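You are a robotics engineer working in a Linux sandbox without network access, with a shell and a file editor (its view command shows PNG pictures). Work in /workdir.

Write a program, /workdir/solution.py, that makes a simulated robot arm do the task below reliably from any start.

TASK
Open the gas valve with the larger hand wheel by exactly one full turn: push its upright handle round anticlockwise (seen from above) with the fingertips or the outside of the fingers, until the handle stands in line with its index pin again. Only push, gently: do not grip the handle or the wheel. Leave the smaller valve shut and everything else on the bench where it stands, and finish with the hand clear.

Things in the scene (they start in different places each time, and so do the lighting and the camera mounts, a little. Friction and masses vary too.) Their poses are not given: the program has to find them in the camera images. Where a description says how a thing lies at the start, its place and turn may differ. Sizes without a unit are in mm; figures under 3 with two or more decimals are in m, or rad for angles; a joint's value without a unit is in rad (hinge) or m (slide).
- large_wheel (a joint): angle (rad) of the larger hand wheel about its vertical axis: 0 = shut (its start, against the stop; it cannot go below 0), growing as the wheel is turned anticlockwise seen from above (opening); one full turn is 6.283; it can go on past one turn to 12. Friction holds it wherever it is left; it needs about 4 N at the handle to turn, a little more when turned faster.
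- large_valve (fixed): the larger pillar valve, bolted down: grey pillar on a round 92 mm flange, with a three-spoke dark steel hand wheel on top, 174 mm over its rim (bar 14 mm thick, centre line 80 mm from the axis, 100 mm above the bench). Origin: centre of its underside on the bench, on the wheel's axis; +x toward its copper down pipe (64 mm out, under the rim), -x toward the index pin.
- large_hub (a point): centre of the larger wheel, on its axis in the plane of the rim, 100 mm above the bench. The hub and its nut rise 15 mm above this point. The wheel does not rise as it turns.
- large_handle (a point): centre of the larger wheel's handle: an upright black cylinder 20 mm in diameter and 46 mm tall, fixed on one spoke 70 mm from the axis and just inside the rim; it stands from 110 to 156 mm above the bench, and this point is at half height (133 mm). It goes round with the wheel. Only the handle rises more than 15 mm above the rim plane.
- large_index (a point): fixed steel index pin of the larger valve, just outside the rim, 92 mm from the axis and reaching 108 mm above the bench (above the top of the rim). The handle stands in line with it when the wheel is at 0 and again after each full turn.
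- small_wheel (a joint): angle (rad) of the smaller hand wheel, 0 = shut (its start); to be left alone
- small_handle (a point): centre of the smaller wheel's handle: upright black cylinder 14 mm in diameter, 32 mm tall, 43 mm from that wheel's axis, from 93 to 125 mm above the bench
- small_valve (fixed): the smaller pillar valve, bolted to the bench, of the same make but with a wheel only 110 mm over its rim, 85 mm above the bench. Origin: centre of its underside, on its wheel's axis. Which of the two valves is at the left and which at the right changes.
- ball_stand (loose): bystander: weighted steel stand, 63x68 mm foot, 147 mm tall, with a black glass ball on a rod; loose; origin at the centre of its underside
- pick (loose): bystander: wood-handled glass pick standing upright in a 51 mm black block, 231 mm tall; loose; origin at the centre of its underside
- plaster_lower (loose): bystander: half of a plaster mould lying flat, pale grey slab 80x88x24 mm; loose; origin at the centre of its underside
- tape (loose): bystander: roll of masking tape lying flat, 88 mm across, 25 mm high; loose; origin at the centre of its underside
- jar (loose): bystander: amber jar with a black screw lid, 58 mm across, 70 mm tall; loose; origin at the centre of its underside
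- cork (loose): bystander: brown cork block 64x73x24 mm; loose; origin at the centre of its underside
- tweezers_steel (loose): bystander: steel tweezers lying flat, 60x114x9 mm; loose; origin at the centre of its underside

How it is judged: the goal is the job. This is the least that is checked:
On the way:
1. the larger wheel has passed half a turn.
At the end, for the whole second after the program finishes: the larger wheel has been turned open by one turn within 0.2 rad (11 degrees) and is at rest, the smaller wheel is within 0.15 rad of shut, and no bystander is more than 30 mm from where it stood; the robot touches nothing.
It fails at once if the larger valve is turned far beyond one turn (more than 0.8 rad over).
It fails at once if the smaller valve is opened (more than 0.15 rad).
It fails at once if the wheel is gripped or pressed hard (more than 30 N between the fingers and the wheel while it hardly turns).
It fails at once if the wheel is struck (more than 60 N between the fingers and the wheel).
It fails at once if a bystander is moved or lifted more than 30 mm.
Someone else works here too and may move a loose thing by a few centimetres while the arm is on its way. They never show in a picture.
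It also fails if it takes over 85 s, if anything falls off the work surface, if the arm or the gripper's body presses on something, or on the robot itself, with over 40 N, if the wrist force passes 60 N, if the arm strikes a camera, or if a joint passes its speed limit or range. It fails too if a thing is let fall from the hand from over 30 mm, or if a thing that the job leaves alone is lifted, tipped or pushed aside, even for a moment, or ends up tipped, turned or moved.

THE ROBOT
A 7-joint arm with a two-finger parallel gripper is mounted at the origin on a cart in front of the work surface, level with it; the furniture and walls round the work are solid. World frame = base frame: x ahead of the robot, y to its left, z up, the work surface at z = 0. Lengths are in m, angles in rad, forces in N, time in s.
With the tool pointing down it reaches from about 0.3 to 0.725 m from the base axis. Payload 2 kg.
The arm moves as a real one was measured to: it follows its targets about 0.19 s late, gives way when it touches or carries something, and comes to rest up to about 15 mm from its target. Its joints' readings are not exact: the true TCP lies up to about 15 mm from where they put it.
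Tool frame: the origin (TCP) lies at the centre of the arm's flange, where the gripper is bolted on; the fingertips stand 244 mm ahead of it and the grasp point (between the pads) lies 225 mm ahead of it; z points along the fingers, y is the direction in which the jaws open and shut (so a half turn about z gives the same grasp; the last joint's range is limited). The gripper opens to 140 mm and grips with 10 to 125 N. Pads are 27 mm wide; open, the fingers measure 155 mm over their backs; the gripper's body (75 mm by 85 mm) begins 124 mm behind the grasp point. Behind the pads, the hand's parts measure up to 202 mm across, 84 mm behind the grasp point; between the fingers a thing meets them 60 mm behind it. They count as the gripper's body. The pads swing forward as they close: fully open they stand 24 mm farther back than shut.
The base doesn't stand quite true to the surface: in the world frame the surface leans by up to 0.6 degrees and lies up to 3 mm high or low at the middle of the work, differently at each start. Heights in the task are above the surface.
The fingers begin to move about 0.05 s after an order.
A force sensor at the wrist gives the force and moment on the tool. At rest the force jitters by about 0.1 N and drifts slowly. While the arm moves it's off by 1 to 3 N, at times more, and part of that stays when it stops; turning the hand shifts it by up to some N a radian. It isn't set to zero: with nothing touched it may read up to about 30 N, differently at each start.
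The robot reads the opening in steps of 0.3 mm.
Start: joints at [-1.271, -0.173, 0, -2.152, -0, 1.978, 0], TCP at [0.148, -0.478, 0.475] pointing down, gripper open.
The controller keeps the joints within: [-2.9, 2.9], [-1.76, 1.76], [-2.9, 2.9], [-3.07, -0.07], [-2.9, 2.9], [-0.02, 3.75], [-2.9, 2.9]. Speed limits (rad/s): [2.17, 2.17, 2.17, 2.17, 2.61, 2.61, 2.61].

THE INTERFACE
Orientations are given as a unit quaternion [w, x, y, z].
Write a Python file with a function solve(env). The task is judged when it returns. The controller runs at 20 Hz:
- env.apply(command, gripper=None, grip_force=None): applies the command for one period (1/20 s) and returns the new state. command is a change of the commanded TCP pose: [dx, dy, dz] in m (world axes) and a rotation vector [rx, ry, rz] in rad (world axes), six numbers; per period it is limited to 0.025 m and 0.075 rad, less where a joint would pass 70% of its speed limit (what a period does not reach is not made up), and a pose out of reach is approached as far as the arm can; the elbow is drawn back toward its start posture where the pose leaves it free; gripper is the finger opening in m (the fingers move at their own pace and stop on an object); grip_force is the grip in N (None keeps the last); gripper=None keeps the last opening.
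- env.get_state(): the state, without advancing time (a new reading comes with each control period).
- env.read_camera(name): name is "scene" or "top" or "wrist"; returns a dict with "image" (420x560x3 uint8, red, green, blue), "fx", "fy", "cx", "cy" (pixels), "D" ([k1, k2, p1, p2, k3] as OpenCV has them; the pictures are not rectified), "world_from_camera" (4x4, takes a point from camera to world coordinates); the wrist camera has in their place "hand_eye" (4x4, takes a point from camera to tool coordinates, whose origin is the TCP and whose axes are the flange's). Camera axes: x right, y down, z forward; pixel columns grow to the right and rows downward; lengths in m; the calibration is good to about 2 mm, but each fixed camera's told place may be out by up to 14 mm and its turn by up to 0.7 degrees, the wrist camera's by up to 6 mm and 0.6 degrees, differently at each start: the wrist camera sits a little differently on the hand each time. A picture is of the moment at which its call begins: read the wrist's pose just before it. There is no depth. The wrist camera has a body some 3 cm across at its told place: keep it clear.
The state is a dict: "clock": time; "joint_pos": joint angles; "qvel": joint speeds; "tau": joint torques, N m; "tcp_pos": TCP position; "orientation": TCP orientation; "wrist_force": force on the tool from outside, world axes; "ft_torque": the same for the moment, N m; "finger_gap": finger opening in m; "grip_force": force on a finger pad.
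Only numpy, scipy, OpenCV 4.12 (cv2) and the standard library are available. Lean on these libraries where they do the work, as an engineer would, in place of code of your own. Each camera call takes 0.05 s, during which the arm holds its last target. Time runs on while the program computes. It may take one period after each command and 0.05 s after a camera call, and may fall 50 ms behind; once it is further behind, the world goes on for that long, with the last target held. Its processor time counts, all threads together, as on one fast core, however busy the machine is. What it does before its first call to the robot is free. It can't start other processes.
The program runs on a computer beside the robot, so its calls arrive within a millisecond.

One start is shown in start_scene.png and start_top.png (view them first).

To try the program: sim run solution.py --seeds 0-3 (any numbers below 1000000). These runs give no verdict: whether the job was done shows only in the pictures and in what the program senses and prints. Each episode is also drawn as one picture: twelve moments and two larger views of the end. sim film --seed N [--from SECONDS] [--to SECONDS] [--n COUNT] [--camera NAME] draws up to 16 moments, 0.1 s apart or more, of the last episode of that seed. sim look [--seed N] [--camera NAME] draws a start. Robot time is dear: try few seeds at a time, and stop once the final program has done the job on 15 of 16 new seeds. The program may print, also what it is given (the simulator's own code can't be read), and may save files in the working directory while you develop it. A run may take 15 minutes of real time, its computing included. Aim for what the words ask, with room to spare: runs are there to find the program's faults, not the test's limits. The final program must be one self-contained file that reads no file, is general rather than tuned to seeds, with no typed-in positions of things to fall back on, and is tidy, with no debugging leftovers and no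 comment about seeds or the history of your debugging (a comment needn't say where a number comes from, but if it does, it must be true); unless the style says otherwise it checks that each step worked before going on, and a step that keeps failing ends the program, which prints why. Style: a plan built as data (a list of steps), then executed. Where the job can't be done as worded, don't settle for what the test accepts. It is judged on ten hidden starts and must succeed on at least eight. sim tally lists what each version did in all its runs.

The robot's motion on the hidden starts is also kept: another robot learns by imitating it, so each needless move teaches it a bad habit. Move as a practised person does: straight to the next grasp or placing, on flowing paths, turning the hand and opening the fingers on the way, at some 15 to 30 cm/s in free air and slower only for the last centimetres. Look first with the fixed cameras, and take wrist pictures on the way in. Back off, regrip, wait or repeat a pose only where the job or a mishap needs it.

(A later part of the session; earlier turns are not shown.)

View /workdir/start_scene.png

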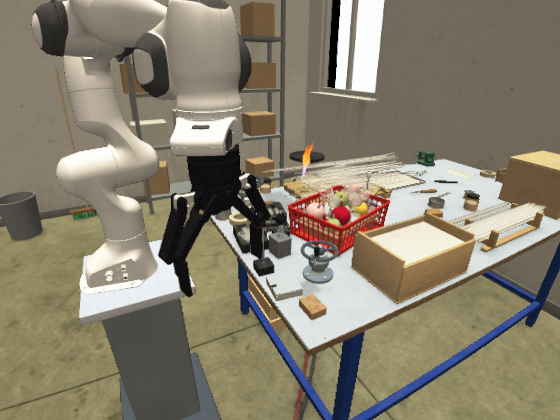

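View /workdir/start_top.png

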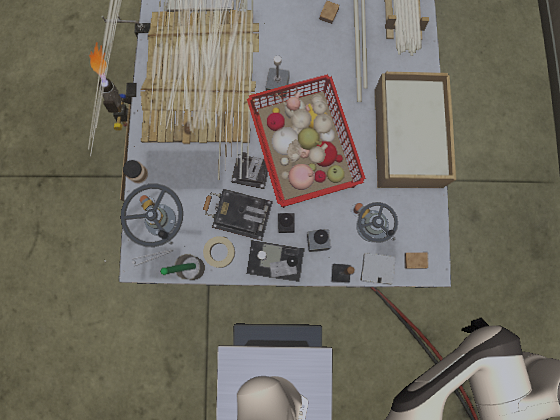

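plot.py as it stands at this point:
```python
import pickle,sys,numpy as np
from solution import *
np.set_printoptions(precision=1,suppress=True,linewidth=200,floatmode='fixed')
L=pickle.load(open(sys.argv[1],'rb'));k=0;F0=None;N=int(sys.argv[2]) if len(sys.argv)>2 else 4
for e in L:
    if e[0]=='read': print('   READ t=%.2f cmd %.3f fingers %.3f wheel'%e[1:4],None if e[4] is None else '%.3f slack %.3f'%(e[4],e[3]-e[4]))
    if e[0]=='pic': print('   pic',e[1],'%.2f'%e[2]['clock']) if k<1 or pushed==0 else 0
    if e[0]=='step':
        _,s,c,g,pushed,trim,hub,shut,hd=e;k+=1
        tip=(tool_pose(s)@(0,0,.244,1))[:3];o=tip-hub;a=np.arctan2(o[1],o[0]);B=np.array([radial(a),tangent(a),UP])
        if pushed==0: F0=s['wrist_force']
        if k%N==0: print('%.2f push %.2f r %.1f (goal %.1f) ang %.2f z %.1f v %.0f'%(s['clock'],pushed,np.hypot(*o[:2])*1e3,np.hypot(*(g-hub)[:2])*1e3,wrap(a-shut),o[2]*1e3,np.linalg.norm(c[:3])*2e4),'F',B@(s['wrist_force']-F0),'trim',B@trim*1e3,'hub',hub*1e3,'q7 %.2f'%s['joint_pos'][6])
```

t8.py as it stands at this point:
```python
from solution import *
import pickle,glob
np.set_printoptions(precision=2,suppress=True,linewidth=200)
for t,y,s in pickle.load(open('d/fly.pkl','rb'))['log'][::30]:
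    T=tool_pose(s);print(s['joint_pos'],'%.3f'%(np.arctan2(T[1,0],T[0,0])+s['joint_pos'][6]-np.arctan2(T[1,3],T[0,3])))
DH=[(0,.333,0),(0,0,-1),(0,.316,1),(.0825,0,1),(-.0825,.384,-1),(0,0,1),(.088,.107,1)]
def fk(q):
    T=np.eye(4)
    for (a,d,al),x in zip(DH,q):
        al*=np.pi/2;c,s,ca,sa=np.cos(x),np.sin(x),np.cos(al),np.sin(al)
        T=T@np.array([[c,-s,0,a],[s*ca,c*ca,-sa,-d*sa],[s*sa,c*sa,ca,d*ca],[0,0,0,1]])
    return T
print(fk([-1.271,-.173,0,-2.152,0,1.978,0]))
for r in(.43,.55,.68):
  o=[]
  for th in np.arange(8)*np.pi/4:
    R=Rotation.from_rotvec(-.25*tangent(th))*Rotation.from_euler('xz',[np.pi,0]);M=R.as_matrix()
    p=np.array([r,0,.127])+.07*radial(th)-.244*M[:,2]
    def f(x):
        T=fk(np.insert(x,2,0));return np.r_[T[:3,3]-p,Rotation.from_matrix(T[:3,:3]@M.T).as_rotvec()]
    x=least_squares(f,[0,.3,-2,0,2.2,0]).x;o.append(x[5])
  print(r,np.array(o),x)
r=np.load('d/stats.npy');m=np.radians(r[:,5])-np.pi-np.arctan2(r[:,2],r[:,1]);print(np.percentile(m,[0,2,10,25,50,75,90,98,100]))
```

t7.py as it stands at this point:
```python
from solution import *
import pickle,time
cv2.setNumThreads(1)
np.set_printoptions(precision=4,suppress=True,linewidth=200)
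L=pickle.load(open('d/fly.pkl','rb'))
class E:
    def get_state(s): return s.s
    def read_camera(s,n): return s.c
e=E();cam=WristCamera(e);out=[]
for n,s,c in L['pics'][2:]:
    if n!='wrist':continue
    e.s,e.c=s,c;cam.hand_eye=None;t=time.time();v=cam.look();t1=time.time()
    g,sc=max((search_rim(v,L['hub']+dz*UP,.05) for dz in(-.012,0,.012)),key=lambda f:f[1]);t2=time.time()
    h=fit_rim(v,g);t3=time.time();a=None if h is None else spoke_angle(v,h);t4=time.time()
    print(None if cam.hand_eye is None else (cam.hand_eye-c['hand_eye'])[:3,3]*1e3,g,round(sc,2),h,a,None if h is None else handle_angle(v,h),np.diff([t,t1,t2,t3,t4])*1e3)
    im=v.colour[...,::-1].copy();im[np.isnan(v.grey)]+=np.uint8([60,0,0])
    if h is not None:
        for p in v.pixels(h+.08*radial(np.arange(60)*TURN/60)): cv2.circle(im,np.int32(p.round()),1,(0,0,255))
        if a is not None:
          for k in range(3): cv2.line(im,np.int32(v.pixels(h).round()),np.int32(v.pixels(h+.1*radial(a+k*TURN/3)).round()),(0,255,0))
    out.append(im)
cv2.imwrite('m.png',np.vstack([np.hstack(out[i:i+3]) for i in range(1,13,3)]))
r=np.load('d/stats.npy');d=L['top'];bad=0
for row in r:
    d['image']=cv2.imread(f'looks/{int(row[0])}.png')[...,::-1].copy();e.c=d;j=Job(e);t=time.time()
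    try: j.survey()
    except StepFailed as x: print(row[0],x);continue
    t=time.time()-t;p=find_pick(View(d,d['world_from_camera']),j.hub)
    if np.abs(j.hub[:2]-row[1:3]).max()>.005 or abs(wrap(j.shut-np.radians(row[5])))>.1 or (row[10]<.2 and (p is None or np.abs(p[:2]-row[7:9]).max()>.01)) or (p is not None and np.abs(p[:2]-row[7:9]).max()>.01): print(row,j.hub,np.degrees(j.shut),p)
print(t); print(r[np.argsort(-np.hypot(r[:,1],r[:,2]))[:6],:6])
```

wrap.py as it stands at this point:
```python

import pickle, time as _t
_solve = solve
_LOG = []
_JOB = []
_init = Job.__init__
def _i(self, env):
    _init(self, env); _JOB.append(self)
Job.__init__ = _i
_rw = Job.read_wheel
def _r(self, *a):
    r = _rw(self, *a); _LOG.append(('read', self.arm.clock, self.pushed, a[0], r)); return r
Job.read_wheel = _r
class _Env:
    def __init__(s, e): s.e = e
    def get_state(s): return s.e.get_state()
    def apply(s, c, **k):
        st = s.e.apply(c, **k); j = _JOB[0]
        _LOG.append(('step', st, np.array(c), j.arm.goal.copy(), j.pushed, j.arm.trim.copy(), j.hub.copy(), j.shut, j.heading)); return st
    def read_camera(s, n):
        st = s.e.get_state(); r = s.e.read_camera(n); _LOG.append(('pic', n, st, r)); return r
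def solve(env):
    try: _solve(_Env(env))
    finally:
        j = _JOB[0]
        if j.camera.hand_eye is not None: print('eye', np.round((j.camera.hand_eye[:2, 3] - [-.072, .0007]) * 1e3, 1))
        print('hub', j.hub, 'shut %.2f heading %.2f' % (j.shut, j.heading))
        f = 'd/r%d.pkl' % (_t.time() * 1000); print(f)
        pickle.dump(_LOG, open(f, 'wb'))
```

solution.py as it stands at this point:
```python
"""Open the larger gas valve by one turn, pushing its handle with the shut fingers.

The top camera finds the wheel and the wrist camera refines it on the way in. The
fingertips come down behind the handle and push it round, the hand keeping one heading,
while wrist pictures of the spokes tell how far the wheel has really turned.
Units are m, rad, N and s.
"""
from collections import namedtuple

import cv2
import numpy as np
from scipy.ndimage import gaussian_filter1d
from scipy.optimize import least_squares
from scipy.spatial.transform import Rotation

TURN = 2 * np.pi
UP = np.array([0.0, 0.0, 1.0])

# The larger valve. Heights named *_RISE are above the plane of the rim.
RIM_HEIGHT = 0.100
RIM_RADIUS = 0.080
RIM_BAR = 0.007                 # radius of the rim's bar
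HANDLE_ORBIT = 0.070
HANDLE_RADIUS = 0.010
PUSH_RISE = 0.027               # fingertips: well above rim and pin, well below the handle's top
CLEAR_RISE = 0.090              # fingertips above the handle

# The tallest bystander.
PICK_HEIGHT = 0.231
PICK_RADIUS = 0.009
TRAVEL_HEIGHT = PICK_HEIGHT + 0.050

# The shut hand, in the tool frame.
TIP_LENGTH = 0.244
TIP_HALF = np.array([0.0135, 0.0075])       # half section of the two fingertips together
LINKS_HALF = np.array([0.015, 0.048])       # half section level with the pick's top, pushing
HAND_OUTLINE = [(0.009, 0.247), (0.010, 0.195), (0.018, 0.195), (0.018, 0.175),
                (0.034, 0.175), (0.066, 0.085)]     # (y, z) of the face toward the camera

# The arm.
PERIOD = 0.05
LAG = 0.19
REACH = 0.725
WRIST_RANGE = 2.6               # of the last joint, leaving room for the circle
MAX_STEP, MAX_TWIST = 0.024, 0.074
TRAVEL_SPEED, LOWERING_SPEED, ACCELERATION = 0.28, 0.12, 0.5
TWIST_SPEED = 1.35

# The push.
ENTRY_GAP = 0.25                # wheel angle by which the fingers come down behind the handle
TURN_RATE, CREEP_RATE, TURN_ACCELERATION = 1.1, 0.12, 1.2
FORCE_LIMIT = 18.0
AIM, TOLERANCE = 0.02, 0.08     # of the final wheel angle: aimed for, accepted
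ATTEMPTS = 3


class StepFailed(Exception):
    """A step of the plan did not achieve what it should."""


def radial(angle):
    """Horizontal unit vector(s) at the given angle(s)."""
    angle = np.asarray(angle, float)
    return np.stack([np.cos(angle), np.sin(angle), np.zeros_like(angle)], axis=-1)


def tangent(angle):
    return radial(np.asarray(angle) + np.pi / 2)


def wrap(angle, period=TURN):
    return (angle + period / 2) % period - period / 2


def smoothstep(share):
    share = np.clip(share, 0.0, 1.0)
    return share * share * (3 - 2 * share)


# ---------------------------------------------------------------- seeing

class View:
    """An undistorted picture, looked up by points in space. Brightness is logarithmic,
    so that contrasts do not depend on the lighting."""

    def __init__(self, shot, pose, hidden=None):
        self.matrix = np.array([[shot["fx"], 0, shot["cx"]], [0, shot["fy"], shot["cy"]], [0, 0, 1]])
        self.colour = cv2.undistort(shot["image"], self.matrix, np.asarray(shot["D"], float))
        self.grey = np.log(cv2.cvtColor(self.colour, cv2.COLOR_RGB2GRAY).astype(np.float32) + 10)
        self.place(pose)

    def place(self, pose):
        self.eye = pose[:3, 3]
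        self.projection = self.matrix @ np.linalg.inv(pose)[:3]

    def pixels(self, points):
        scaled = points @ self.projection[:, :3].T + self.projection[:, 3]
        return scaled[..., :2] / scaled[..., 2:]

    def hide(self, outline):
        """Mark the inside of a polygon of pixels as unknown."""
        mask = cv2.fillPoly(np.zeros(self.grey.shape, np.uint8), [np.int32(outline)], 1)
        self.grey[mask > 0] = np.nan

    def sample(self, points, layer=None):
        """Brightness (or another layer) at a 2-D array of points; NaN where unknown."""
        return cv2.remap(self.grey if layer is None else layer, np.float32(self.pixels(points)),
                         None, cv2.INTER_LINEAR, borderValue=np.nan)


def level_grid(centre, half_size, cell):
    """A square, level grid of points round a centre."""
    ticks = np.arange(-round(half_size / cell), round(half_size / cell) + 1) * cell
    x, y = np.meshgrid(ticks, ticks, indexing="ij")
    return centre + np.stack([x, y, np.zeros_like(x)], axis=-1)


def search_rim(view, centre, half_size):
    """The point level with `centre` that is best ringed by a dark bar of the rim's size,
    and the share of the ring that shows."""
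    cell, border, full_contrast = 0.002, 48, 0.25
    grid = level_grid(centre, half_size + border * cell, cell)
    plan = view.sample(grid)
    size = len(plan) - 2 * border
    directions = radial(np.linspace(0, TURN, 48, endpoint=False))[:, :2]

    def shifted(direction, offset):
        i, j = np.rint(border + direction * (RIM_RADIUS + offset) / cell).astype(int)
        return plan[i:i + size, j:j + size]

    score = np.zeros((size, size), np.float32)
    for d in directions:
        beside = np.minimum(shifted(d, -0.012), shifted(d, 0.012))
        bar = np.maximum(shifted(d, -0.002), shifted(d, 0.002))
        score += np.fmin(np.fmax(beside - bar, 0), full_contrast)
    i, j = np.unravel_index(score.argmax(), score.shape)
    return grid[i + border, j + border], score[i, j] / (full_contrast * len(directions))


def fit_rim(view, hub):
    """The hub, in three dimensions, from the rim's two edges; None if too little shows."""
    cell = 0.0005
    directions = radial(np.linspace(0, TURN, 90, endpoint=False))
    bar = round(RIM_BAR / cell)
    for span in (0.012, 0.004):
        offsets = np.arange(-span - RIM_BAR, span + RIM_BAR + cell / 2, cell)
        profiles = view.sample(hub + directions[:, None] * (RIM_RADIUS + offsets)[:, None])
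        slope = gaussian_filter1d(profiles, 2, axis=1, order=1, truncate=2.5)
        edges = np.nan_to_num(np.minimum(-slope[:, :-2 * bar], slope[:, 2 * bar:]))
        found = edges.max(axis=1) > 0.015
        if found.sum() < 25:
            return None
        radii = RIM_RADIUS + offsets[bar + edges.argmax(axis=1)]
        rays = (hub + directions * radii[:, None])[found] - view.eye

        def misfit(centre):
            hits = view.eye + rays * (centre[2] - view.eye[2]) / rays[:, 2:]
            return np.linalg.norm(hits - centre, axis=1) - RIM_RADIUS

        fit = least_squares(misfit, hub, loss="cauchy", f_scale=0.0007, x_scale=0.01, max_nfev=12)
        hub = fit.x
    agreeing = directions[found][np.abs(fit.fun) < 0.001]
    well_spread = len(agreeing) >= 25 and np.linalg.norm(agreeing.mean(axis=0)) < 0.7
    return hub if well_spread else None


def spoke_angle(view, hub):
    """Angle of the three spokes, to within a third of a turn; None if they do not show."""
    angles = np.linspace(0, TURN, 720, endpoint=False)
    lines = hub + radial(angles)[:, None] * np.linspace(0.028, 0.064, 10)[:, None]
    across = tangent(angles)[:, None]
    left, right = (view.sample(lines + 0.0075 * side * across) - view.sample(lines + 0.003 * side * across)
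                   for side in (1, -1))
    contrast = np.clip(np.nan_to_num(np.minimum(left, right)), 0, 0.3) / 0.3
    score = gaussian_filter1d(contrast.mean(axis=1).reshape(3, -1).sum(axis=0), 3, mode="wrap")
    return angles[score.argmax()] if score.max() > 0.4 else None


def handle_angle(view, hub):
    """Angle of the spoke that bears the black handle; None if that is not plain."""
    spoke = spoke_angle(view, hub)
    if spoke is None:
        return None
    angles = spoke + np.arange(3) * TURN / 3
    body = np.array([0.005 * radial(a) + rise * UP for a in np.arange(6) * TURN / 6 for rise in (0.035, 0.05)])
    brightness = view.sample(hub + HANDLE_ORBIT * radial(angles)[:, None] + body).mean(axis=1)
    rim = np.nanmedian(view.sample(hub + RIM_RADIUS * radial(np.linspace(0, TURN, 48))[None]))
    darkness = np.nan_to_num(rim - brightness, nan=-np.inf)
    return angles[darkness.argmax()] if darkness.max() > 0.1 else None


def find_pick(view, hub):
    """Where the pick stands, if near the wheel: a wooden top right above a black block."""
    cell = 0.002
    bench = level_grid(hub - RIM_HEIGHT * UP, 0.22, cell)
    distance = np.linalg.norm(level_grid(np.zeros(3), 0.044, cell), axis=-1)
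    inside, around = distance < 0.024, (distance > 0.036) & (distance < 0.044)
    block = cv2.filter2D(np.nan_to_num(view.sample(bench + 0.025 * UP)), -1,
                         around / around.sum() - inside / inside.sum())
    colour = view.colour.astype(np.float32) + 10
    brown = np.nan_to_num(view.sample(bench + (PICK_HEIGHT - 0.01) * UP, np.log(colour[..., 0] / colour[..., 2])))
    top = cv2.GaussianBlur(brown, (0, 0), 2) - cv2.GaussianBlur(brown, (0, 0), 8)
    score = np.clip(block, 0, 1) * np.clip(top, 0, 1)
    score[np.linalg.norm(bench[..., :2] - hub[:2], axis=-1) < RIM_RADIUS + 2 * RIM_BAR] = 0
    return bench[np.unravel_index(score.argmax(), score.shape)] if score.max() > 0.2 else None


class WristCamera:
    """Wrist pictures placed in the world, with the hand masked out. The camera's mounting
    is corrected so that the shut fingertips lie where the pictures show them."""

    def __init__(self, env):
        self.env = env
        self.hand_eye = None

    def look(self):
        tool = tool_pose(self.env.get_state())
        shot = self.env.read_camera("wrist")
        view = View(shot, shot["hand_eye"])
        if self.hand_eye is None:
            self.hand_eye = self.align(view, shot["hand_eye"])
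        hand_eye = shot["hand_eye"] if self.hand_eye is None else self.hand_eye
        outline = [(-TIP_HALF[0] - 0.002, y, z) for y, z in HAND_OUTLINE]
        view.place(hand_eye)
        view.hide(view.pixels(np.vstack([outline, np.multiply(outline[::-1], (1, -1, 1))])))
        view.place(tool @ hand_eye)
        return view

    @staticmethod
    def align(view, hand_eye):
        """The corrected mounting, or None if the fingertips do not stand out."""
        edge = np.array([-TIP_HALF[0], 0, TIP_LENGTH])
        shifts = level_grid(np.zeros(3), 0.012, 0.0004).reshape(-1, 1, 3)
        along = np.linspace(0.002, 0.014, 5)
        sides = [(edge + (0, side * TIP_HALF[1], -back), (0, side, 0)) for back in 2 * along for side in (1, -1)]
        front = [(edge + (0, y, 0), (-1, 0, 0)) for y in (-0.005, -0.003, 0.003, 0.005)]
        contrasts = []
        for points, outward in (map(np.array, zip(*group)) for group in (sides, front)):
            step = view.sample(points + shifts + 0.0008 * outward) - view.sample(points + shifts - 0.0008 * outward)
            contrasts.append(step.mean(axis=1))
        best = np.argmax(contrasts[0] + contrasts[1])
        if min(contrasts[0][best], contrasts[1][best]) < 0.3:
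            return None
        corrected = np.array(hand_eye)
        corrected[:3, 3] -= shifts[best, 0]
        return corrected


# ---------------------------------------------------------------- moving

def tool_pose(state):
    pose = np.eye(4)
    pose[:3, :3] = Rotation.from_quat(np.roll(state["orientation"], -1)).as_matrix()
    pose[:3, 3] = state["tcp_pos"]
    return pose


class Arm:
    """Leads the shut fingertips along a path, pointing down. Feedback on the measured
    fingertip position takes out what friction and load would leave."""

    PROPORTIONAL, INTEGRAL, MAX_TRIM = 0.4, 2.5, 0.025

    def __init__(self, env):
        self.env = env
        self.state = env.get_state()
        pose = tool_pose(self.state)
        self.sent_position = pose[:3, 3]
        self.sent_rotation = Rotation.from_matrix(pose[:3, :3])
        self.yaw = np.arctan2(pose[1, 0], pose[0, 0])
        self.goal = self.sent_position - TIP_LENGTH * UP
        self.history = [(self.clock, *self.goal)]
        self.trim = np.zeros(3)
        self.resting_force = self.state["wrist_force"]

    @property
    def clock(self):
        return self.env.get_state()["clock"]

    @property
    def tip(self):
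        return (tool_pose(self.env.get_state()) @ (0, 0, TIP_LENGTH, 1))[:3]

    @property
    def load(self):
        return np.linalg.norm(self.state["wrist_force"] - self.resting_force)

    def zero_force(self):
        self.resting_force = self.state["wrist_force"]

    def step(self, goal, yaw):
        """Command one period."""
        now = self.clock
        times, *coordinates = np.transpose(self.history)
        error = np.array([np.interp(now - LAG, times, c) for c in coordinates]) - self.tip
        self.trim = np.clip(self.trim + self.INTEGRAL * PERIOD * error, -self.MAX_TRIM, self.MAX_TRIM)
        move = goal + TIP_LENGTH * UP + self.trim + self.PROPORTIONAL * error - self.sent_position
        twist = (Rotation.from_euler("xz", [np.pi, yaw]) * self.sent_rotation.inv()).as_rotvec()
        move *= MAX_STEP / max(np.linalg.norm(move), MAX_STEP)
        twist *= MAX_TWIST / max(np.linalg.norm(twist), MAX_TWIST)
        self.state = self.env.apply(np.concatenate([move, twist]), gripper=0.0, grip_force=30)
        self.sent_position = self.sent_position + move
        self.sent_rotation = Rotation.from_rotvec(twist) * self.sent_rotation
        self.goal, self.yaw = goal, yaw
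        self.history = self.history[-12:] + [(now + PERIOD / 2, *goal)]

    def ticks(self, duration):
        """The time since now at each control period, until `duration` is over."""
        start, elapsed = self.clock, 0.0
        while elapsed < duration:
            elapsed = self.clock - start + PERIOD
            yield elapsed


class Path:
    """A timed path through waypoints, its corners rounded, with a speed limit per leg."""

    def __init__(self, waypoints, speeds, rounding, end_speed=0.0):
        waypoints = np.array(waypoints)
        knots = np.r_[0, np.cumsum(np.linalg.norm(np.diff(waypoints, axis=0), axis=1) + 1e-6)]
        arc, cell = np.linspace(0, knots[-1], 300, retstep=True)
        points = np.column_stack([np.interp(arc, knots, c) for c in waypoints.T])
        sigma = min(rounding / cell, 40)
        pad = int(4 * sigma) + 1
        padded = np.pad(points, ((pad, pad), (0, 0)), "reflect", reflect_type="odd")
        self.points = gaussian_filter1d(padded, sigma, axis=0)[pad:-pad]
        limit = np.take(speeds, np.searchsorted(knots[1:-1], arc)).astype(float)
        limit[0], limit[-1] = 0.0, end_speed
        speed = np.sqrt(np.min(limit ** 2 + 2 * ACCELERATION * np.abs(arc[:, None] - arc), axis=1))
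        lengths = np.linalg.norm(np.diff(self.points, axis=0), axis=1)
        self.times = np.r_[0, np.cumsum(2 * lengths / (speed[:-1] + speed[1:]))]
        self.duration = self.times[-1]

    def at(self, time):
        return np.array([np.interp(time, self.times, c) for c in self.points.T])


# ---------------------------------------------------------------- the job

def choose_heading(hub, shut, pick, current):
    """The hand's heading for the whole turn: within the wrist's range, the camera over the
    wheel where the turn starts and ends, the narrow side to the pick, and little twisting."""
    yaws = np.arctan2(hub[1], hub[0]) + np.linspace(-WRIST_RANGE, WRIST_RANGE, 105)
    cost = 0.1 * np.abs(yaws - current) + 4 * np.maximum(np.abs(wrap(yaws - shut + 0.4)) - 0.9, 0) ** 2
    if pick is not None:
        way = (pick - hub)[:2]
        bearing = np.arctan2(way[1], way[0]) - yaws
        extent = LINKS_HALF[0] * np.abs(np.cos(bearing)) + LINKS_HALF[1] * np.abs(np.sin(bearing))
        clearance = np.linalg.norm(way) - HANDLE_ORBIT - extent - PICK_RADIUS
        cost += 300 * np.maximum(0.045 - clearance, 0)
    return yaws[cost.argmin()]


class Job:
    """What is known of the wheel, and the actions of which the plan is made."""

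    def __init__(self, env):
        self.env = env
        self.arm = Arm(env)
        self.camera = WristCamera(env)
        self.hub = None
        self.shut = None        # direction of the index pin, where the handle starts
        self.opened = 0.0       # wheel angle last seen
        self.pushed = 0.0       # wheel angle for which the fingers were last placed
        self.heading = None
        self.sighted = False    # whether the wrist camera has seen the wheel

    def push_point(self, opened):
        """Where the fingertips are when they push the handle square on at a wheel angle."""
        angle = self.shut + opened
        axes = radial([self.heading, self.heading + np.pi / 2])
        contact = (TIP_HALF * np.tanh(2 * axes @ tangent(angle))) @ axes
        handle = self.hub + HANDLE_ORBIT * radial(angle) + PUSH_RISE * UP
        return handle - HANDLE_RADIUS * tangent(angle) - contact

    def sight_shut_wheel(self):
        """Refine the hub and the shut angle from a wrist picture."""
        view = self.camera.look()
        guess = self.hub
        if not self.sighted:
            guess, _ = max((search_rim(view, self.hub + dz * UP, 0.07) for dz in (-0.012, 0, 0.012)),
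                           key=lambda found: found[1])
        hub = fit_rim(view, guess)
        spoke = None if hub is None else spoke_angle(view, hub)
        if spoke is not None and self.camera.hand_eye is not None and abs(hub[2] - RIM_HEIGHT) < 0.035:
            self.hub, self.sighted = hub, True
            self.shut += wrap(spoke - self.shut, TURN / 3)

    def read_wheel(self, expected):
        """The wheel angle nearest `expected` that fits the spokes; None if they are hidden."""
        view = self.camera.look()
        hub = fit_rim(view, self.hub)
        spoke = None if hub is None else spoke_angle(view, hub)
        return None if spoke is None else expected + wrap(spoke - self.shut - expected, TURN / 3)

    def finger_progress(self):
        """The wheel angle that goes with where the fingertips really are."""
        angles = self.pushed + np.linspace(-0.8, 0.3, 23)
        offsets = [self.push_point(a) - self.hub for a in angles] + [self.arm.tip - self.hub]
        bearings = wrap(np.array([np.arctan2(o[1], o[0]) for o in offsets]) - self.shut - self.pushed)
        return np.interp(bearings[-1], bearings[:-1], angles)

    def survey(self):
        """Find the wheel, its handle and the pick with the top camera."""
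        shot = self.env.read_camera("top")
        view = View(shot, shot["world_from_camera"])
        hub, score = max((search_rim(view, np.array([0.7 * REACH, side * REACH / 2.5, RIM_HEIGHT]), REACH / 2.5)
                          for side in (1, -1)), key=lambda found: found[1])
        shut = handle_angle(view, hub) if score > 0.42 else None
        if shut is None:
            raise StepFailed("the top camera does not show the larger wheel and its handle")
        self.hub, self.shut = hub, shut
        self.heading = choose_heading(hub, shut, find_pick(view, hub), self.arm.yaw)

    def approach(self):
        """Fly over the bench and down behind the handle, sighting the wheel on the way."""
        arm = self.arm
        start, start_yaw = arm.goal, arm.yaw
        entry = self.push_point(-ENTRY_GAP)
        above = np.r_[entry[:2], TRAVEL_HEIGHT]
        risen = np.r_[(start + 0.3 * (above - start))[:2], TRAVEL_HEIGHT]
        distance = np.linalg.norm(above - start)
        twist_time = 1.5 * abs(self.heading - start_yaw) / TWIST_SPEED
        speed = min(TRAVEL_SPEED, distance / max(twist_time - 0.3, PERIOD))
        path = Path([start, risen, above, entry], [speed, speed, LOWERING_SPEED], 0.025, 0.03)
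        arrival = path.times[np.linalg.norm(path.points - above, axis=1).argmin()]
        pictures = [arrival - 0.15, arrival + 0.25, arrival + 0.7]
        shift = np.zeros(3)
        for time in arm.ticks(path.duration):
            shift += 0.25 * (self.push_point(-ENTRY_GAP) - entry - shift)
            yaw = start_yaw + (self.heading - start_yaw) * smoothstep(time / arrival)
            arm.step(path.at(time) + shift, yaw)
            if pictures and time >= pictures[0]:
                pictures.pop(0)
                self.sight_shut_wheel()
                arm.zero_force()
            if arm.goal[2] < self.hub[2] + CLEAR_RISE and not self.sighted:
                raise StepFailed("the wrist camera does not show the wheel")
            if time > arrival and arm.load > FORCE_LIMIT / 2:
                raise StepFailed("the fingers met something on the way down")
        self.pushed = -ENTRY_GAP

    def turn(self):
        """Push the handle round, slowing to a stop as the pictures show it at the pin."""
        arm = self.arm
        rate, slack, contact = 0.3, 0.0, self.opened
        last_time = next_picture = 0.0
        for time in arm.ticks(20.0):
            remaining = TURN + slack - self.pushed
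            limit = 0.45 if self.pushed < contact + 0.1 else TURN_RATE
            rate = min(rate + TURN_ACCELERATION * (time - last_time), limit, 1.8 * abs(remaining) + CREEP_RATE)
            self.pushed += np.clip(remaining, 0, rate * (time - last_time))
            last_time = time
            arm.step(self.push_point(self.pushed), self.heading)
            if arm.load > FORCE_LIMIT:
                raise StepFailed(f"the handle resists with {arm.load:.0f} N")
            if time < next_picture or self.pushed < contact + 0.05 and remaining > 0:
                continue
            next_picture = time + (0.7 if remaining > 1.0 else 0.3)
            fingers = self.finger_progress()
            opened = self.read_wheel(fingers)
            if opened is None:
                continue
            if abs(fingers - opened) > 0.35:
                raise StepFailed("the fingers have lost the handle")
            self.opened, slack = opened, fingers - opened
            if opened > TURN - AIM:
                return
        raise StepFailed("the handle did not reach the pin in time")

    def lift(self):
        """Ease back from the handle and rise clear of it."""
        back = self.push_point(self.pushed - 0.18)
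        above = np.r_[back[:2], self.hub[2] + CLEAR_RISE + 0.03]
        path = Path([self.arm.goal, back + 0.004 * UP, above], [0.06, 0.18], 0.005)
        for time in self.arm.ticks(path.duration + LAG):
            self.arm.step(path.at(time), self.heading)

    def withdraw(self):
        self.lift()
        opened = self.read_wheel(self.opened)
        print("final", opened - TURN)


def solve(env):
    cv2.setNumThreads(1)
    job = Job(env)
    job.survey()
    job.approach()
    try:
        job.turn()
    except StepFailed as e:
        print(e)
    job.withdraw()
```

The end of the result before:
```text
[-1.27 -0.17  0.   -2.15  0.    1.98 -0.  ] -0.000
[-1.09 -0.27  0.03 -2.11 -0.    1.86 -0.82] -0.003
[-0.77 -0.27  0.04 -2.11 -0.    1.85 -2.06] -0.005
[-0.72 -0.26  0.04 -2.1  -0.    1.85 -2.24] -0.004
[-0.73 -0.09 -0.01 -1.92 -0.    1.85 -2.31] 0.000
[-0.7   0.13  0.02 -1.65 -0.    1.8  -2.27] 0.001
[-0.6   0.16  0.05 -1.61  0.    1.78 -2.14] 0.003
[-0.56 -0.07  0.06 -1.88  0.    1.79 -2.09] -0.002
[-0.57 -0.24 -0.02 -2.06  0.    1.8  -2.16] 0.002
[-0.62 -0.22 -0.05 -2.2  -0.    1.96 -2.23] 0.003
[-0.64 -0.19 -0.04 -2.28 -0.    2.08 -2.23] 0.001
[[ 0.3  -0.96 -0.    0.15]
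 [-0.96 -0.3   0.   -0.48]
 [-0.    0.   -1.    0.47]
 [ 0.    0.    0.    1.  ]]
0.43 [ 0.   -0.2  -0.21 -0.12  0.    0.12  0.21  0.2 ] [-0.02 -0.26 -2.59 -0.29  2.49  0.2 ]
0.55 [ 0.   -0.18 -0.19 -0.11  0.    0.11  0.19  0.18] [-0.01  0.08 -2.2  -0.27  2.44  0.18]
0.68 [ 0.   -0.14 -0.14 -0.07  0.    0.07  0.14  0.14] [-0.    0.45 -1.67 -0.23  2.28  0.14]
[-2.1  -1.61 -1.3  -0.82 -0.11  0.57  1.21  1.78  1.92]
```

```bash
cd /workdir; cat > edit.py <<'E'
s=open('solution.py').read()
def rep(a,b):
    global s
    assert s.count(a)==1,a
    s=s.replace(a,b)
def between(a,b,new):
    global s
    i=s.index(a);j=s.index(b,i) if b else len(s);s=s[:i]+new+s[j:]
between('"""Open the larger','from collections','''"""Open the larger gas valve by one turn, pushing its handle with the shut fingers.

The top camera finds the wheel and the wrist camera refines it on the way in. The
fingertips come down behind the handle and push it round in one stroke. The hand turns
with the wheel, so the handle stays on one flat side of the fingers and need not slide;
it also leans toward the hub, which keeps its wider parts away from tall neighbours.
Wrist pictures of the spokes tell how far the wheel has really turned.
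Units are m, rad, N and s.
"""
''')
between('PUSH_RISE =','class StepFailed','''HANDLE_TOP_RISE = 0.056
PUSH_RISE = 0.028               # fingertips pushing: well above rim and pin
CLEAR_RISE = 0.085              # fingertips safely above the handle
LOOK_RISE = 0.120               # fingertips when the hand stands clear of the wheel
TRAVEL_HEIGHT = 0.285           # fingertips above the tallest bystander (0.231)

# The shut hand, in the tool frame.
TIP_LENGTH = 0.244
TIP_HALF = (0.0135, 0.0075)     # half section of the two fingertips together
HAND_OUTLINE = [(0.009, 0.247), (0.010, 0.195), (0.018, 0.195), (0.018, 0.175),
                (0.034, 0.175), (0.066, 0.085)]     # (y, z) of the face toward the camera

# Sides of the fingertips that can push with the wheel in the camera's view. `heading` is
# the hand's yaw relative to the outward radius; `handicap` favours the wider side.
Side = namedtuple("Side", "heading half_depth half_width handicap")
SIDES = [Side(0.0, TIP_HALF[1], TIP_HALF[0], 0.0),
         Side(-np.pi / 2, TIP_HALF[0], TIP_HALF[1], 0.1),
         Side(np.pi / 2, TIP_HALF[0], TIP_HALF[1], 0.1)]

# The arm.
PERIOD = 0.05
LAG = 0.19
REACH = 0.725
WRIST_RANGE = 2.8               # used of the last joint's 2.9
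MAX_STEP, MAX_TWIST = 0.024, 0.074
TRAVEL_SPEED, LOWERING_SPEED, ACCELERATION = 0.28, 0.13, 0.5
TWIST_SPEED = 1.35

# The push.
LEAN = 0.24
ENTRY_GAP = 0.22                # wheel angle by which the fingers come down behind the handle
TOUCH_RATE, TURN_RATE, CREEP_RATE, TURN_ACCELERATION = 0.45, 1.1, 0.1, 1.2
FORCE_LIMIT = 18.0
AIM, TOLERANCE = 0.02, 0.08     # error of the final wheel angle: aimed for, accepted
ATTEMPTS = 3


''')
rep('def wrap(','''def bearing(vector):
    return np.arctan2(vector[1], vector[0])


def wrap(''')
rep('shot, pose, hidden=None','shot, pose')
between('def handle_angle','class WristCamera','''def handle_angle(view, hub, shut=False):
    """Angle of the spoke that bears the black handle; None if that is not plain. On a
    wheel known to be shut, the yellow band of the pipe opposite is evidence too."""
    spoke = spoke_angle(view, hub)
    if spoke is None:
        return None
    angles = spoke + np.arange(3) * TURN / 3
    outward = radial(angles)[:, None]
    body = np.array([0.005 * radial(a) + rise * UP for a in np.arange(6) * TURN / 6 for rise in (0.035, 0.05)])
    rim = np.nanmedian(view.sample(hub + RIM_RADIUS * radial(np.linspace(0, TURN, 48))[None]))
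    score = np.nan_to_num(rim - view.sample(hub + HANDLE_ORBIT * outward + body).mean(axis=1))
    if shut:
        colour = view.colour.astype(np.float32) + 10
        pipe = hub - outward * np.linspace(0.03, 0.06, 10)[:, None] - 0.035 * UP
        score += np.nan_to_num(view.sample(pipe, np.log(colour[..., 0] / colour[..., 2])).mean(axis=1))
    second, best = np.sort(score)[-2:]
    return angles[score.argmax()] if best - second > 0.15 else None


''')
between('class Arm:','class Path:','''class Arm:
    """Leads the shut fingertips along a path. The hand's attitude is (lean about x, lean
    about y, yaw) from pointing down. Feedback on the measured fingertip position takes
    out the error that friction and load would leave."""

    PROPORTIONAL, INTEGRAL, MAX_TRIM = 0.4, 2.0, 0.025

    def __init__(self, env):
        self.env = env
        pose = tool_pose(env.get_state())
        self.sent_position = pose[:3, 3]
        self.sent_rotation = Rotation.from_matrix(pose[:3, :3])
        self.goal = self.tip
        self.attitude = bearing(pose[:3, 0]) * UP
        self.history = [(self.clock, *self.goal)]
        self.trim = np.zeros(3)
        self.resting_force = env.get_state()["wrist_force"]

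    @property
    def clock(self):
        return self.env.get_state()["clock"]

    @property
    def tip(self):
        return (tool_pose(self.env.get_state()) @ (0, 0, TIP_LENGTH, 1))[:3]

    @property
    def load(self):
        return np.linalg.norm(self.env.get_state()["wrist_force"] - self.resting_force)

    def zero_force(self):
        self.resting_force = self.env.get_state()["wrist_force"]

    def step(self, goal, attitude):
        """Command one period."""
        now = self.clock
        times, *coordinates = np.transpose(self.history)
        error = np.array([np.interp(now - LAG, times, c) for c in coordinates]) - self.tip
        self.trim = np.clip(self.trim + self.INTEGRAL * PERIOD * error, -self.MAX_TRIM, self.MAX_TRIM)
        rotation = Rotation.from_rotvec([*attitude[:2], 0]) * Rotation.from_euler("xz", [np.pi, attitude[2]])
        twist = (rotation * self.sent_rotation.inv()).as_rotvec()
        twist *= MAX_TWIST / max(np.linalg.norm(twist), MAX_TWIST)
        self.sent_rotation = Rotation.from_rotvec(twist) * self.sent_rotation
        flange = goal + self.trim + self.PROPORTIONAL * error - self.sent_rotation.apply(TIP_LENGTH * UP)
        move = flange - self.sent_position
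        move *= MAX_STEP / max(np.linalg.norm(move), MAX_STEP)
        self.sent_position = self.sent_position + move
        self.env.apply(np.concatenate([move, twist]), gripper=0.0, grip_force=30)
        self.goal, self.attitude = goal, attitude
        self.history = self.history[-12:] + [(now + PERIOD / 2, *goal)]

    def ticks(self, duration):
        """The time since now at each control period, until `duration` is over."""
        start, elapsed = self.clock, 0.0
        while elapsed < duration:
            elapsed = self.clock - start + PERIOD
            yield elapsed


''')
between('def choose_heading',None,'''class Wheel:
    """What is known of the larger wheel."""

    def __init__(self, hub, shut):
        self.hub = hub
        self.shut = shut        # direction of the index pin, where the handle starts
        self.opened = 0.0       # wheel angle last seen


class Stroke:
    """The hand's poses for pushing the wheel from where it is to the full turn. The wrist
    turns less than a full circle, so near either end the hand stops turning and the handle
    rolls a little along the fingers; the side is chosen to keep that slant smallest."""

    def __init__(self, wheel, current_yaw):
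        self.wheel = wheel
        ends = wheel.shut + np.array([wheel.opened, TURN])

        def cost(option):
            side, offset = option
            yaws = np.array([self.limited_yaw(angle, angle + offset) for angle in ends])
            return np.abs(ends + offset - yaws).max() + side.handicap + 0.03 * abs(yaws[0] - current_yaw)

        options = [(side, side.heading + turns * TURN) for side in SIDES for turns in range(-3, 2)]
        self.side, self.yaw_offset = min(options, key=cost)

    def limited_yaw(self, angle, wanted):
        """The wanted yaw, eased into the last joint's range, which the lean shifts."""
        ahead = bearing(self.wheel.hub)
        middle = ahead - 0.7 * LEAN * np.sin(angle - ahead)
        over, under = 0.08 * np.logaddexp(0, (np.array([1, -1]) * (wanted - middle) - WRIST_RANGE) / 0.08)
        return wanted - over + under

    def pose(self, opened):
        """Fingertip position and hand attitude that touch the handle at a wheel angle."""
        side, angle = self.side, self.wheel.shut + opened
        yaw = self.limited_yaw(angle, angle + self.yaw_offset)
        slant = angle + self.yaw_offset - yaw
        normal = angle + np.pi / 2 - slant
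        rolled = np.clip(HANDLE_RADIUS * slant, -side.half_width, side.half_width)
        round_corner = slant - rolled / HANDLE_RADIUS
        to_handle = (side.half_depth * radial(normal) + rolled * tangent(normal)
                     + HANDLE_RADIUS * radial(normal + round_corner))
        orbit = HANDLE_ORBIT + np.tan(LEAN) * (HANDLE_TOP_RISE - PUSH_RISE) / 2
        tip = self.wheel.hub + orbit * radial(angle) + PUSH_RISE * UP - to_handle
        return tip, yaw * UP - LEAN * tangent(angle)

    def progress(self, tip, near):
        """The wheel angle, near a given one, that goes with a fingertip position."""
        for _ in range(2):
            near += wrap(bearing(tip - self.wheel.hub) - bearing(self.pose(near)[0] - self.wheel.hub))
        return near


class Job:
    """The actions of which the plan is made. Each raises StepFailed if its check fails."""

    def __init__(self, env):
        self.env = env
        self.arm = Arm(env)
        self.camera = WristCamera(env)
        self.wheel = None
        self.stroke = None
        self.pushed = 0.0       # wheel angle for which the fingers were last placed
        self.sighted = False    # whether the wrist camera has placed the wheel

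    def sight(self):
        """Refine the hub from a wrist picture. Returns the picture and the spokes' angle
        (None if the wheel does not show)."""
        view, guess = self.camera.look(), self.wheel.hub
        if not self.sighted:
            guess, _ = max((search_rim(view, guess + dz * UP, 0.07) for dz in (-0.012, 0, 0.012)),
                           key=lambda found: found[1])
        hub = fit_rim(view, guess)
        if hub is None or self.camera.hand_eye is None or abs(hub[2] - RIM_HEIGHT) > 0.035:
            return view, None
        spoke = spoke_angle(view, hub)
        if spoke is not None:
            self.wheel.hub = self.wheel.hub + (0.6 if self.sighted else 1.0) * (hub - self.wheel.hub)
            self.sighted = True
        return view, spoke

    def read_wheel(self, expected):
        """The wheel angle nearest `expected` that fits the spokes; None if they do not show."""
        _, spoke = self.sight()
        return None if spoke is None else expected + wrap(spoke - self.wheel.shut - expected, TURN / 3)

    def survey(self):
        """Find the wheel and its handle with the top camera, anywhere in reach ahead."""
        shot = self.env.read_camera("top")
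        view = View(shot, shot["world_from_camera"])
        hub, share = max((search_rim(view, np.array([0.7 * REACH, side * 0.4 * REACH, RIM_HEIGHT]), 0.4 * REACH)
                          for side in (1, -1)), key=lambda found: found[1])
        shut = handle_angle(view, hub, shut=True) if share > 0.42 else None
        if shut is None:
            raise StepFailed("the top camera does not show the larger wheel and its handle")
        self.wheel = Wheel(hub, shut)

    def approach(self):
        """Fly in and come down behind the handle, sighting the wheel on the way."""
        arm, wheel = self.arm, self.wheel
        self.stroke = Stroke(wheel, arm.attitude[2])
        self.pushed = wheel.opened - ENTRY_GAP
        start, start_attitude = arm.goal, arm.attitude
        entry, attitude = self.stroke.pose(self.pushed)
        height = wheel.hub[2] + LOOK_RISE if self.sighted else TRAVEL_HEIGHT
        above = np.r_[entry[:2], height]
        risen = np.r_[(start + 0.3 * (above - start))[:2], height]
        twist_time = 1.5 * np.linalg.norm(attitude - start_attitude) / TWIST_SPEED
        speed = min(TRAVEL_SPEED, (np.linalg.norm(above - start) + 0.01) / max(twist_time - 0.3, PERIOD))
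        path = Path([start, risen, above, entry], [speed, speed, LOWERING_SPEED],
                    0.14 * (height - entry[2]), 0.03)
        arrival = path.times[np.linalg.norm(path.points - above, axis=1).argmin()]
        pictures = [] if self.sighted else [arrival - 0.1, arrival + 0.3, arrival + 0.7]
        shift = np.zeros(3)
        for time in arm.ticks(path.duration):
            target, attitude = self.stroke.pose(self.pushed)
            shift += 0.2 * (target - entry - shift)
            arm.step(path.at(time) + shift, start_attitude + (attitude - start_attitude) * smoothstep(time / arrival))
            if pictures and time >= pictures[0]:
                pictures.pop(0)
                wheel.shut += self.read_wheel(0.0) or 0.0
            if time < arrival + 0.3:
                arm.zero_force()
            elif arm.load > FORCE_LIMIT / 2:
                raise StepFailed("the fingers met something on the way down")
            if arm.goal[2] < wheel.hub[2] + CLEAR_RISE and not self.sighted:
                raise StepFailed("the wrist camera does not show the wheel")

    def turn(self):
        """Push the handle round, slowing to a stop as the pictures show it at the pin."""
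        arm, wheel = self.arm, self.wheel
        touch = wheel.opened
        rate, slack = TOUCH_RATE, 0.0       # slack: how far the wheel trails the fingers
        last_time = next_picture = 0.0
        for time in arm.ticks(6.0 + (TURN - touch) / TURN_RATE):
            interval, last_time = time - last_time, time
            remaining = TURN + slack - self.pushed
            limit = TOUCH_RATE if self.pushed < touch + 0.1 else TURN_RATE
            rate = min(rate + TURN_ACCELERATION * interval, limit, 2.0 * abs(remaining) + CREEP_RATE)
            advance = np.clip(remaining, 0, rate * interval)
            self.pushed += advance
            arm.trim = Rotation.from_rotvec(advance * UP).apply(arm.trim)   # the load turns with the wheel
            arm.step(*self.stroke.pose(self.pushed))
            if arm.load > FORCE_LIMIT:
                raise StepFailed(f"the handle resists with {arm.load:.0f} N")
            if time < next_picture or self.pushed < min(touch + 0.6, TURN - 0.05):
                continue
            next_picture = time + (0.8 if remaining > 1.2 else 0.35)
            fingers = self.stroke.progress(arm.tip, self.pushed)
            opened = self.read_wheel(fingers)
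            if opened is None:
                if fingers - wheel.opened > TURN / 3:
                    raise StepFailed("the wrist camera has lost sight of the spokes")
                continue
            if abs(fingers - opened) > 0.4:
                raise StepFailed("the fingers have slipped off the handle")
            wheel.opened, slack = opened, fingers - opened
            if opened > TURN - AIM:
                return
        raise StepFailed("the handle did not come to the pin")

    def lift(self):
        """Ease back from the handle and rise clear of the wheel."""
        arm, top = self.arm, self.wheel.hub[2] + LOOK_RISE
        if arm.goal[2] > top - 0.005:
            return
        back = arm.goal - 0.012 * tangent(self.wheel.shut + self.pushed) + 0.004 * UP
        path = Path([arm.goal, back, np.r_[back[:2], top]], [0.06, 0.2], 0.005)
        for time in arm.ticks(path.duration + LAG):
            if time < 0.4:
                arm.trim = 0.7 * arm.trim       # let go of the pushing force
            arm.step(path.at(time), arm.attitude)

    def withdraw(self):
        """Lift the hand and check that the handle stands in line with the pin."""
        self.lift()
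        opened = self.read_wheel(self.wheel.opened)
        if opened is None:
            raise StepFailed("the wrist camera does not show the spokes")
        self.wheel.opened = opened
        if abs(opened - TURN) > TOLERANCE:
            raise StepFailed(f"the wheel stands {opened - TURN:+.2f} rad from the full turn")

    def look_again(self):
        """After a mishap: hover with the whole wheel in view and find the handle anew."""
        self.lift()
        arm, wheel = self.arm, self.wheel
        start_attitude, upright = arm.attitude, arm.attitude * UP
        path = Path([arm.goal, wheel.hub + 0.05 * radial(upright[2]) + LOOK_RISE * UP], [0.15], 0.005)
        duration = max(path.duration, 0.6)
        for time in arm.ticks(duration + LAG):
            arm.step(path.at(time), start_attitude + (upright - start_attitude) * smoothstep(time / duration))
        first_sight = not self.sighted
        view, spoke = self.sight()
        handle = None if spoke is None else handle_angle(view, wheel.hub)
        if handle is None:
            raise StepFailed("the wrist camera does not show the wheel and its handle")
        if first_sight:
            wheel.shut = handle
        wheel.opened += (handle - wheel.shut - wheel.opened + 0.5) % TURN - 0.5

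    def needs_turning(self):
        return self.wheel.opened < TURN - TOLERANCE


# A step runs its action if `needed` says so. If it fails, the plan goes on from `resume`.
Step = namedtuple("Step", "name action resume needed", defaults=[lambda job: True])

PLAN = [
    Step("survey", Job.survey, resume="survey"),
    Step("look again", Job.look_again, resume="look again", needed=lambda job: job.stroke is not None),
    Step("approach", Job.approach, resume="look again", needed=Job.needs_turning),
    Step("turn", Job.turn, resume="look again", needed=Job.needs_turning),
    Step("withdraw", Job.withdraw, resume="look again"),
]


def solve(env):
    cv2.setNumThreads(1)
    job = Job(env)
    names = [step.name for step in PLAN]
    failures = dict.fromkeys(names, 0)
    index = 0
    while index < len(PLAN):
        step = PLAN[index]
        try:
            if step.needed(job):
                step.action(job)
            index += 1
        except StepFailed as reason:
            failures[step.name] += 1
            print(f"Step '{step.name}' failed: {reason}.")
            if failures[step.name] == ATTEMPTS:
                print(f"Giving up after {ATTEMPTS} attempts at '{step.name}'.")
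                if job.stroke is not None:
                    job.lift()
                return
            index = names.index(step.resume)
    print(f"Valve open: the handle stands {job.wheel.opened - TURN:+.3f} rad from the index pin.")
''')
open('solution.py','w').write(s)
E
python3 edit.py
sed -i 's/j.hub.copy(), j.shut, j.heading/j.wheel.hub.copy(), j.wheel.shut, j.arm.attitude/; s/        print(.hub., j.hub.*/        print("hub", j.wheel.hub.round(3), "shut %.2f side %.1f slants"%(j.wheel.shut,j.stroke.side.heading), [round(float(j.wheel.shut+o+j.stroke.yaw_offset-j.stroke.pose(o)[1][2]),2) for o in (0,TURN)])/' wrap.py
cat > t9.py <<'E'
from solution import *
import pickle
exec(open('t8.py').read().split('DH=')[1].split('print(fk')[0].join(['DH=','']))
np.set_printoptions(precision=2,suppress=True,linewidth=200)
L=pickle.load(open('d/fly.pkl','rb'));d=L['top']
class E:
    def get_state(s): return L['pics'][0][1]
    def read_camera(s,n): return d
r=np.load('d/stats.npy');out=[]
for row in r:
    d['image']=cv2.imread(f'looks/{int(row[0])}.png')[...,::-1].copy();j=Job(E())
    try: j.survey()
    except StepFailed as x: print(row[0],x);continue
    w=j.wheel
    if abs(wrap(w.shut-np.radians(row[5])))>.1: print('diff',row[0])
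    S=Stroke(w,-1.27);q7=[];q4=[];x=None
    for o in np.r_[-.22,np.linspace(0,TURN,13)]:
        tip,at=S.pose(o);M=(Rotation.from_rotvec([*at[:2],0])*Rotation.from_euler('xz',[np.pi,at[2]])).as_matrix();p=tip-.244*M[:,2]
        def f(x):
            T=fk(np.insert(x,2,0));return np.r_[T[:3,3]-p,Rotation.from_matrix(T[:3,:3]@M.T).as_rotvec()]
        x=least_squares(f,[bearing(p),.3,-2,0,2.2,bearing(p)-at[2]] if x is None else x).x;q7.append(x[5]);q4.append(x[2])
    out.append([row[0],S.side.heading,*[w.shut+o+S.yaw_offset-S.pose(o)[1][2] for o in(0,TURN)],max(q7),min(q7),min(q4),max(q4),row[10],row[11],row[2]])
o=np.array(out);print(o.min(0),o.max(0),sep='\n')
for k,sg in((2,1),(3,-1),(8,1)): print(o[np.argsort(sg*o[:,k])[:12]])
print(o[(o[:,1]!=0)&(o[:,3]>.85)]);print(o[(o[:,1]!=0)&(o[:,2]<-.85)])
E
python3 t9.py; cat solution.py wrap.py > dev.py; sim run dev.py --seeds 1; python3 plot.py $(ls d/r*|tail -1)
```

```text
[10.   -1.57 -1.16  0.    2.52 -2.83 -2.63 -2.45  0.12 50.71 -0.44]
[199.     1.57  -0.     1.16   2.88  -2.26  -1.6   -1.34   0.57 266.05   0.39]
[[ 89.     0.    -1.16   0.     2.85  -2.28  -2.23  -2.06   0.25 104.81  -0.38]
 [140.     0.    -1.16   0.     2.88  -2.26  -1.81  -1.59   0.5  246.5    0.33]
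 [153.     0.    -1.15   0.     2.86  -2.28  -2.05  -1.86   0.49 253.19   0.34]
 [ 91.     0.    -1.14   0.     2.87  -2.28  -1.87  -1.67   0.47 242.46   0.29]
 [ 49.     0.    -1.14   0.     2.87  -2.29  -1.93  -1.73   0.47 240.47   0.25]
 [ 83.     0.    -1.11   0.     2.88  -2.31  -1.85  -1.64   0.51 245.13   0.3 ]
 [ 94.     0.    -1.1    0.     2.85  -2.34  -2.47  -2.31   0.12 109.9   -0.27]
 [146.     0.    -1.09   0.     2.87  -2.34  -1.96  -1.77   0.57 256.4    0.38]
 [ 71.    -1.57  -1.07   0.     2.77  -2.44  -1.91  -1.67   0.32  65.53  -0.41]
 [ 40.     0.    -1.06   0.     2.86  -2.37  -2.07  -1.89   0.25 116.97  -0.39]
 [177.    -1.57  -1.06   0.     2.78  -2.43  -2.08  -1.86   0.44  69.69  -0.37]
 [158.    -1.57  -1.04   0.     2.8   -2.43  -2.63  -2.45   0.13 100.46  -0.25]]
[[ 61.     0.    -0.     1.16   2.52  -2.78  -2.49  -2.33   0.13 102.72  -0.27]
 [135.     0.    -0.     1.14   2.52  -2.81  -1.97  -1.78   0.5  251.06   0.32]
 [ 22.     0.    -0.     1.11   2.57  -2.78  -2.33  -2.16   0.19 130.2   -0.28]
 [127.     1.57  -0.     1.08   2.65  -2.79  -2.03  -1.77   0.5  251.27   0.32]
 [184.     1.57  -0.     1.07   2.66  -2.78  -2.01  -1.75   0.52 250.02   0.37]
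 [ 43.     0.    -0.     1.07   2.6   -2.8   -2.11  -1.93   0.5  253.02   0.31]
 [ 10.     1.57  -0.     1.06   2.65  -2.8   -2.16  -1.92   0.46 256.02   0.33]
 [145.     1.57  -0.     1.05   2.71  -2.75  -1.68  -1.35   0.51 245.97   0.35]
 [188.     0.    -0.     1.04   2.61  -2.8   -2.02  -1.84   0.27 108.84  -0.4 ]
 [161.     0.    -0.     1.04   2.62  -2.79  -2.19  -2.02   0.21 131.5   -0.28]
 [125.     1.57  -0.     1.02   2.69  -2.8   -2.16  -1.93   0.47 253.86   0.29]
 [116.     0.    -0.     1.02   2.64  -2.8   -2.04  -1.85   0.53 251.43   0.33]]
[[ 55.     0.    -0.61   0.1    2.85  -2.73  -2.41  -2.25   0.12 149.53  -0.23]
 [132.    -1.57  -0.83   0.01   2.81  -2.63  -2.46  -2.27   0.12 138.99  -0.21]
 [ 78.    -1.57  -0.53   0.17   2.8   -2.77  -2.5   -2.32   0.12 125.75  -0.24]
 [ 94.     0.    -1.1    0.     2.85  -2.34  -2.47  -2.31   0.12 109.9   -0.27]
 [ 61.     0.    -0.     1.16   2.52  -2.78  -2.49  -2.33   0.13 102.72  -0.27]
 [118.     0.    -0.63   0.09   2.85  -2.73  -2.52  -2.37   0.13  67.04  -0.23]
 [ 88.    -1.57  -0.84   0.01   2.81  -2.62  -2.48  -2.3    0.13 138.14  -0.22]
 [142.    -1.57  -0.4    0.29   2.81  -2.77  -2.45  -2.26   0.13 140.65  -0.24]
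 [ 39.     0.    -0.78   0.02   2.85  -2.64  -2.38  -2.23   0.13 128.11  -0.26]
 [158.    -1.57  -1.04   0.     2.8   -2.43  -2.63  -2.45   0.13 100.46  -0.25]
 [162.    -1.57  -1.02   0.     2.79  -2.46  -2.2   -1.99   0.13  69.65  -0.35]
 [ 64.     0.    -0.01   0.83   2.78  -2.78  -2.47  -2.31   0.13 133.78  -0.25]]
[[ 10.     1.57  -0.     1.06   2.65  -2.8   -2.16  -1.92   0.46 256.02   0.33]
 [ 57.     1.57  -0.01   0.86   2.78  -2.81  -2.15  -1.93   0.5  253.45   0.32]
 [ 86.     1.57  -0.     0.99   2.73  -2.79  -1.99  -1.73   0.46 242.65   0.27]
 [102.     1.57  -0.01   0.9    2.78  -2.79  -2.01  -1.77   0.52 253.15   0.32]
 [108.     1.57  -0.     1.01   2.72  -2.77  -1.87  -1.59   0.51 242.42   0.3 ]
 [121.     1.57  -0.01   0.86   2.79  -2.8   -2.04  -1.81   0.51 255.2    0.37]
 [125.     1.57  -0.     1.02   2.69  -2.8   -2.16  -1.93   0.47 253.86   0.29]
 [127.     1.57  -0.     1.08   2.65  -2.79  -2.03  -1.77   0.5  251.27   0.32]
 [145.     1.57  -0.     1.05   2.71  -2.75  -1.68  -1.35   0.51 245.97   0.35]
 [168.     1.57  -0.     0.91   2.79  -2.78  -1.87  -1.6    0.4  252.39   0.28]
 [184.     1.57  -0.     1.07   2.66  -2.78  -2.01  -1.75   0.52 250.02   0.37]
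 [185.     1.57  -0.     0.97   2.74  -2.78  -1.96  -1.7    0.53 251.16   0.36]]
[[ 71.    -1.57  -1.07   0.     2.77  -2.44  -1.91  -1.67   0.32  65.53  -0.41]
 [103.    -1.57  -0.85   0.01   2.8   -2.62  -2.21  -2.01   0.23 118.61  -0.33]
 [106.    -1.57  -0.93   0.     2.81  -2.54  -2.4   -2.21   0.17 124.82  -0.26]
 [129.    -1.57  -0.94   0.     2.79  -2.55  -2.12  -1.9    0.26 117.76  -0.38]
 [151.    -1.57  -1.02   0.     2.79  -2.47  -2.19  -1.98   0.23 103.32  -0.39]
 [158.    -1.57  -1.04   0.     2.8   -2.43  -2.63  -2.45   0.13 100.46  -0.25]
 [162.    -1.57  -1.02   0.     2.79  -2.46  -2.2   -1.99   0.13  69.65  -0.35]
 [177.    -1.57  -1.06   0.     2.78  -2.43  -2.08  -1.86   0.44  69.69  -0.37]]
seed 1: ran (13.05 s)
  peaks (forces smoothed over 0.04 s; joint_speed as a share of its limit): {'wrist_N': 7.92, 'joint_speed': 0.7}
  printed:
    Valve open: the handle stands +0.035 rad from the index pin.
    eye [-3.2 -4.4]
    hub [ 0.456 -0.354  0.104] shut 3.42 side 0.0 slants [-0.0, 1.15]
    d/r1799215887312.pkl
seed 1 drawn, picture: /workdir/pics/film_5_1.png
1 run
   pic top 0.00
Traceback (most recent call last):
  File "/workdir/plot.py", line 12, in <module>
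    if k%N==0: print('%.2f push %.2f r %.1f (goal %.1f) ang %.2f z %.1f v %.0f'%(s['clock'],pushed,np.hypot(*o[:2])*1e3,np.hypot(*(g-hub)[:2])*1e3,wrap(a-shut),o[2]*1e3,np.linalg.norm(c[:3])*2e4),'F',B@(s['wrist_force']-F0),'trim',B@trim*1e3,'hub',hub*1e3,'q7 %.2f'%s['joint_pos'][6])
                                                                                                                                                                                                           ~~~~~~~~~~~~~~~~^~~
TypeError: unsupported operand type(s) for -: 'float' and 'NoneType'
```

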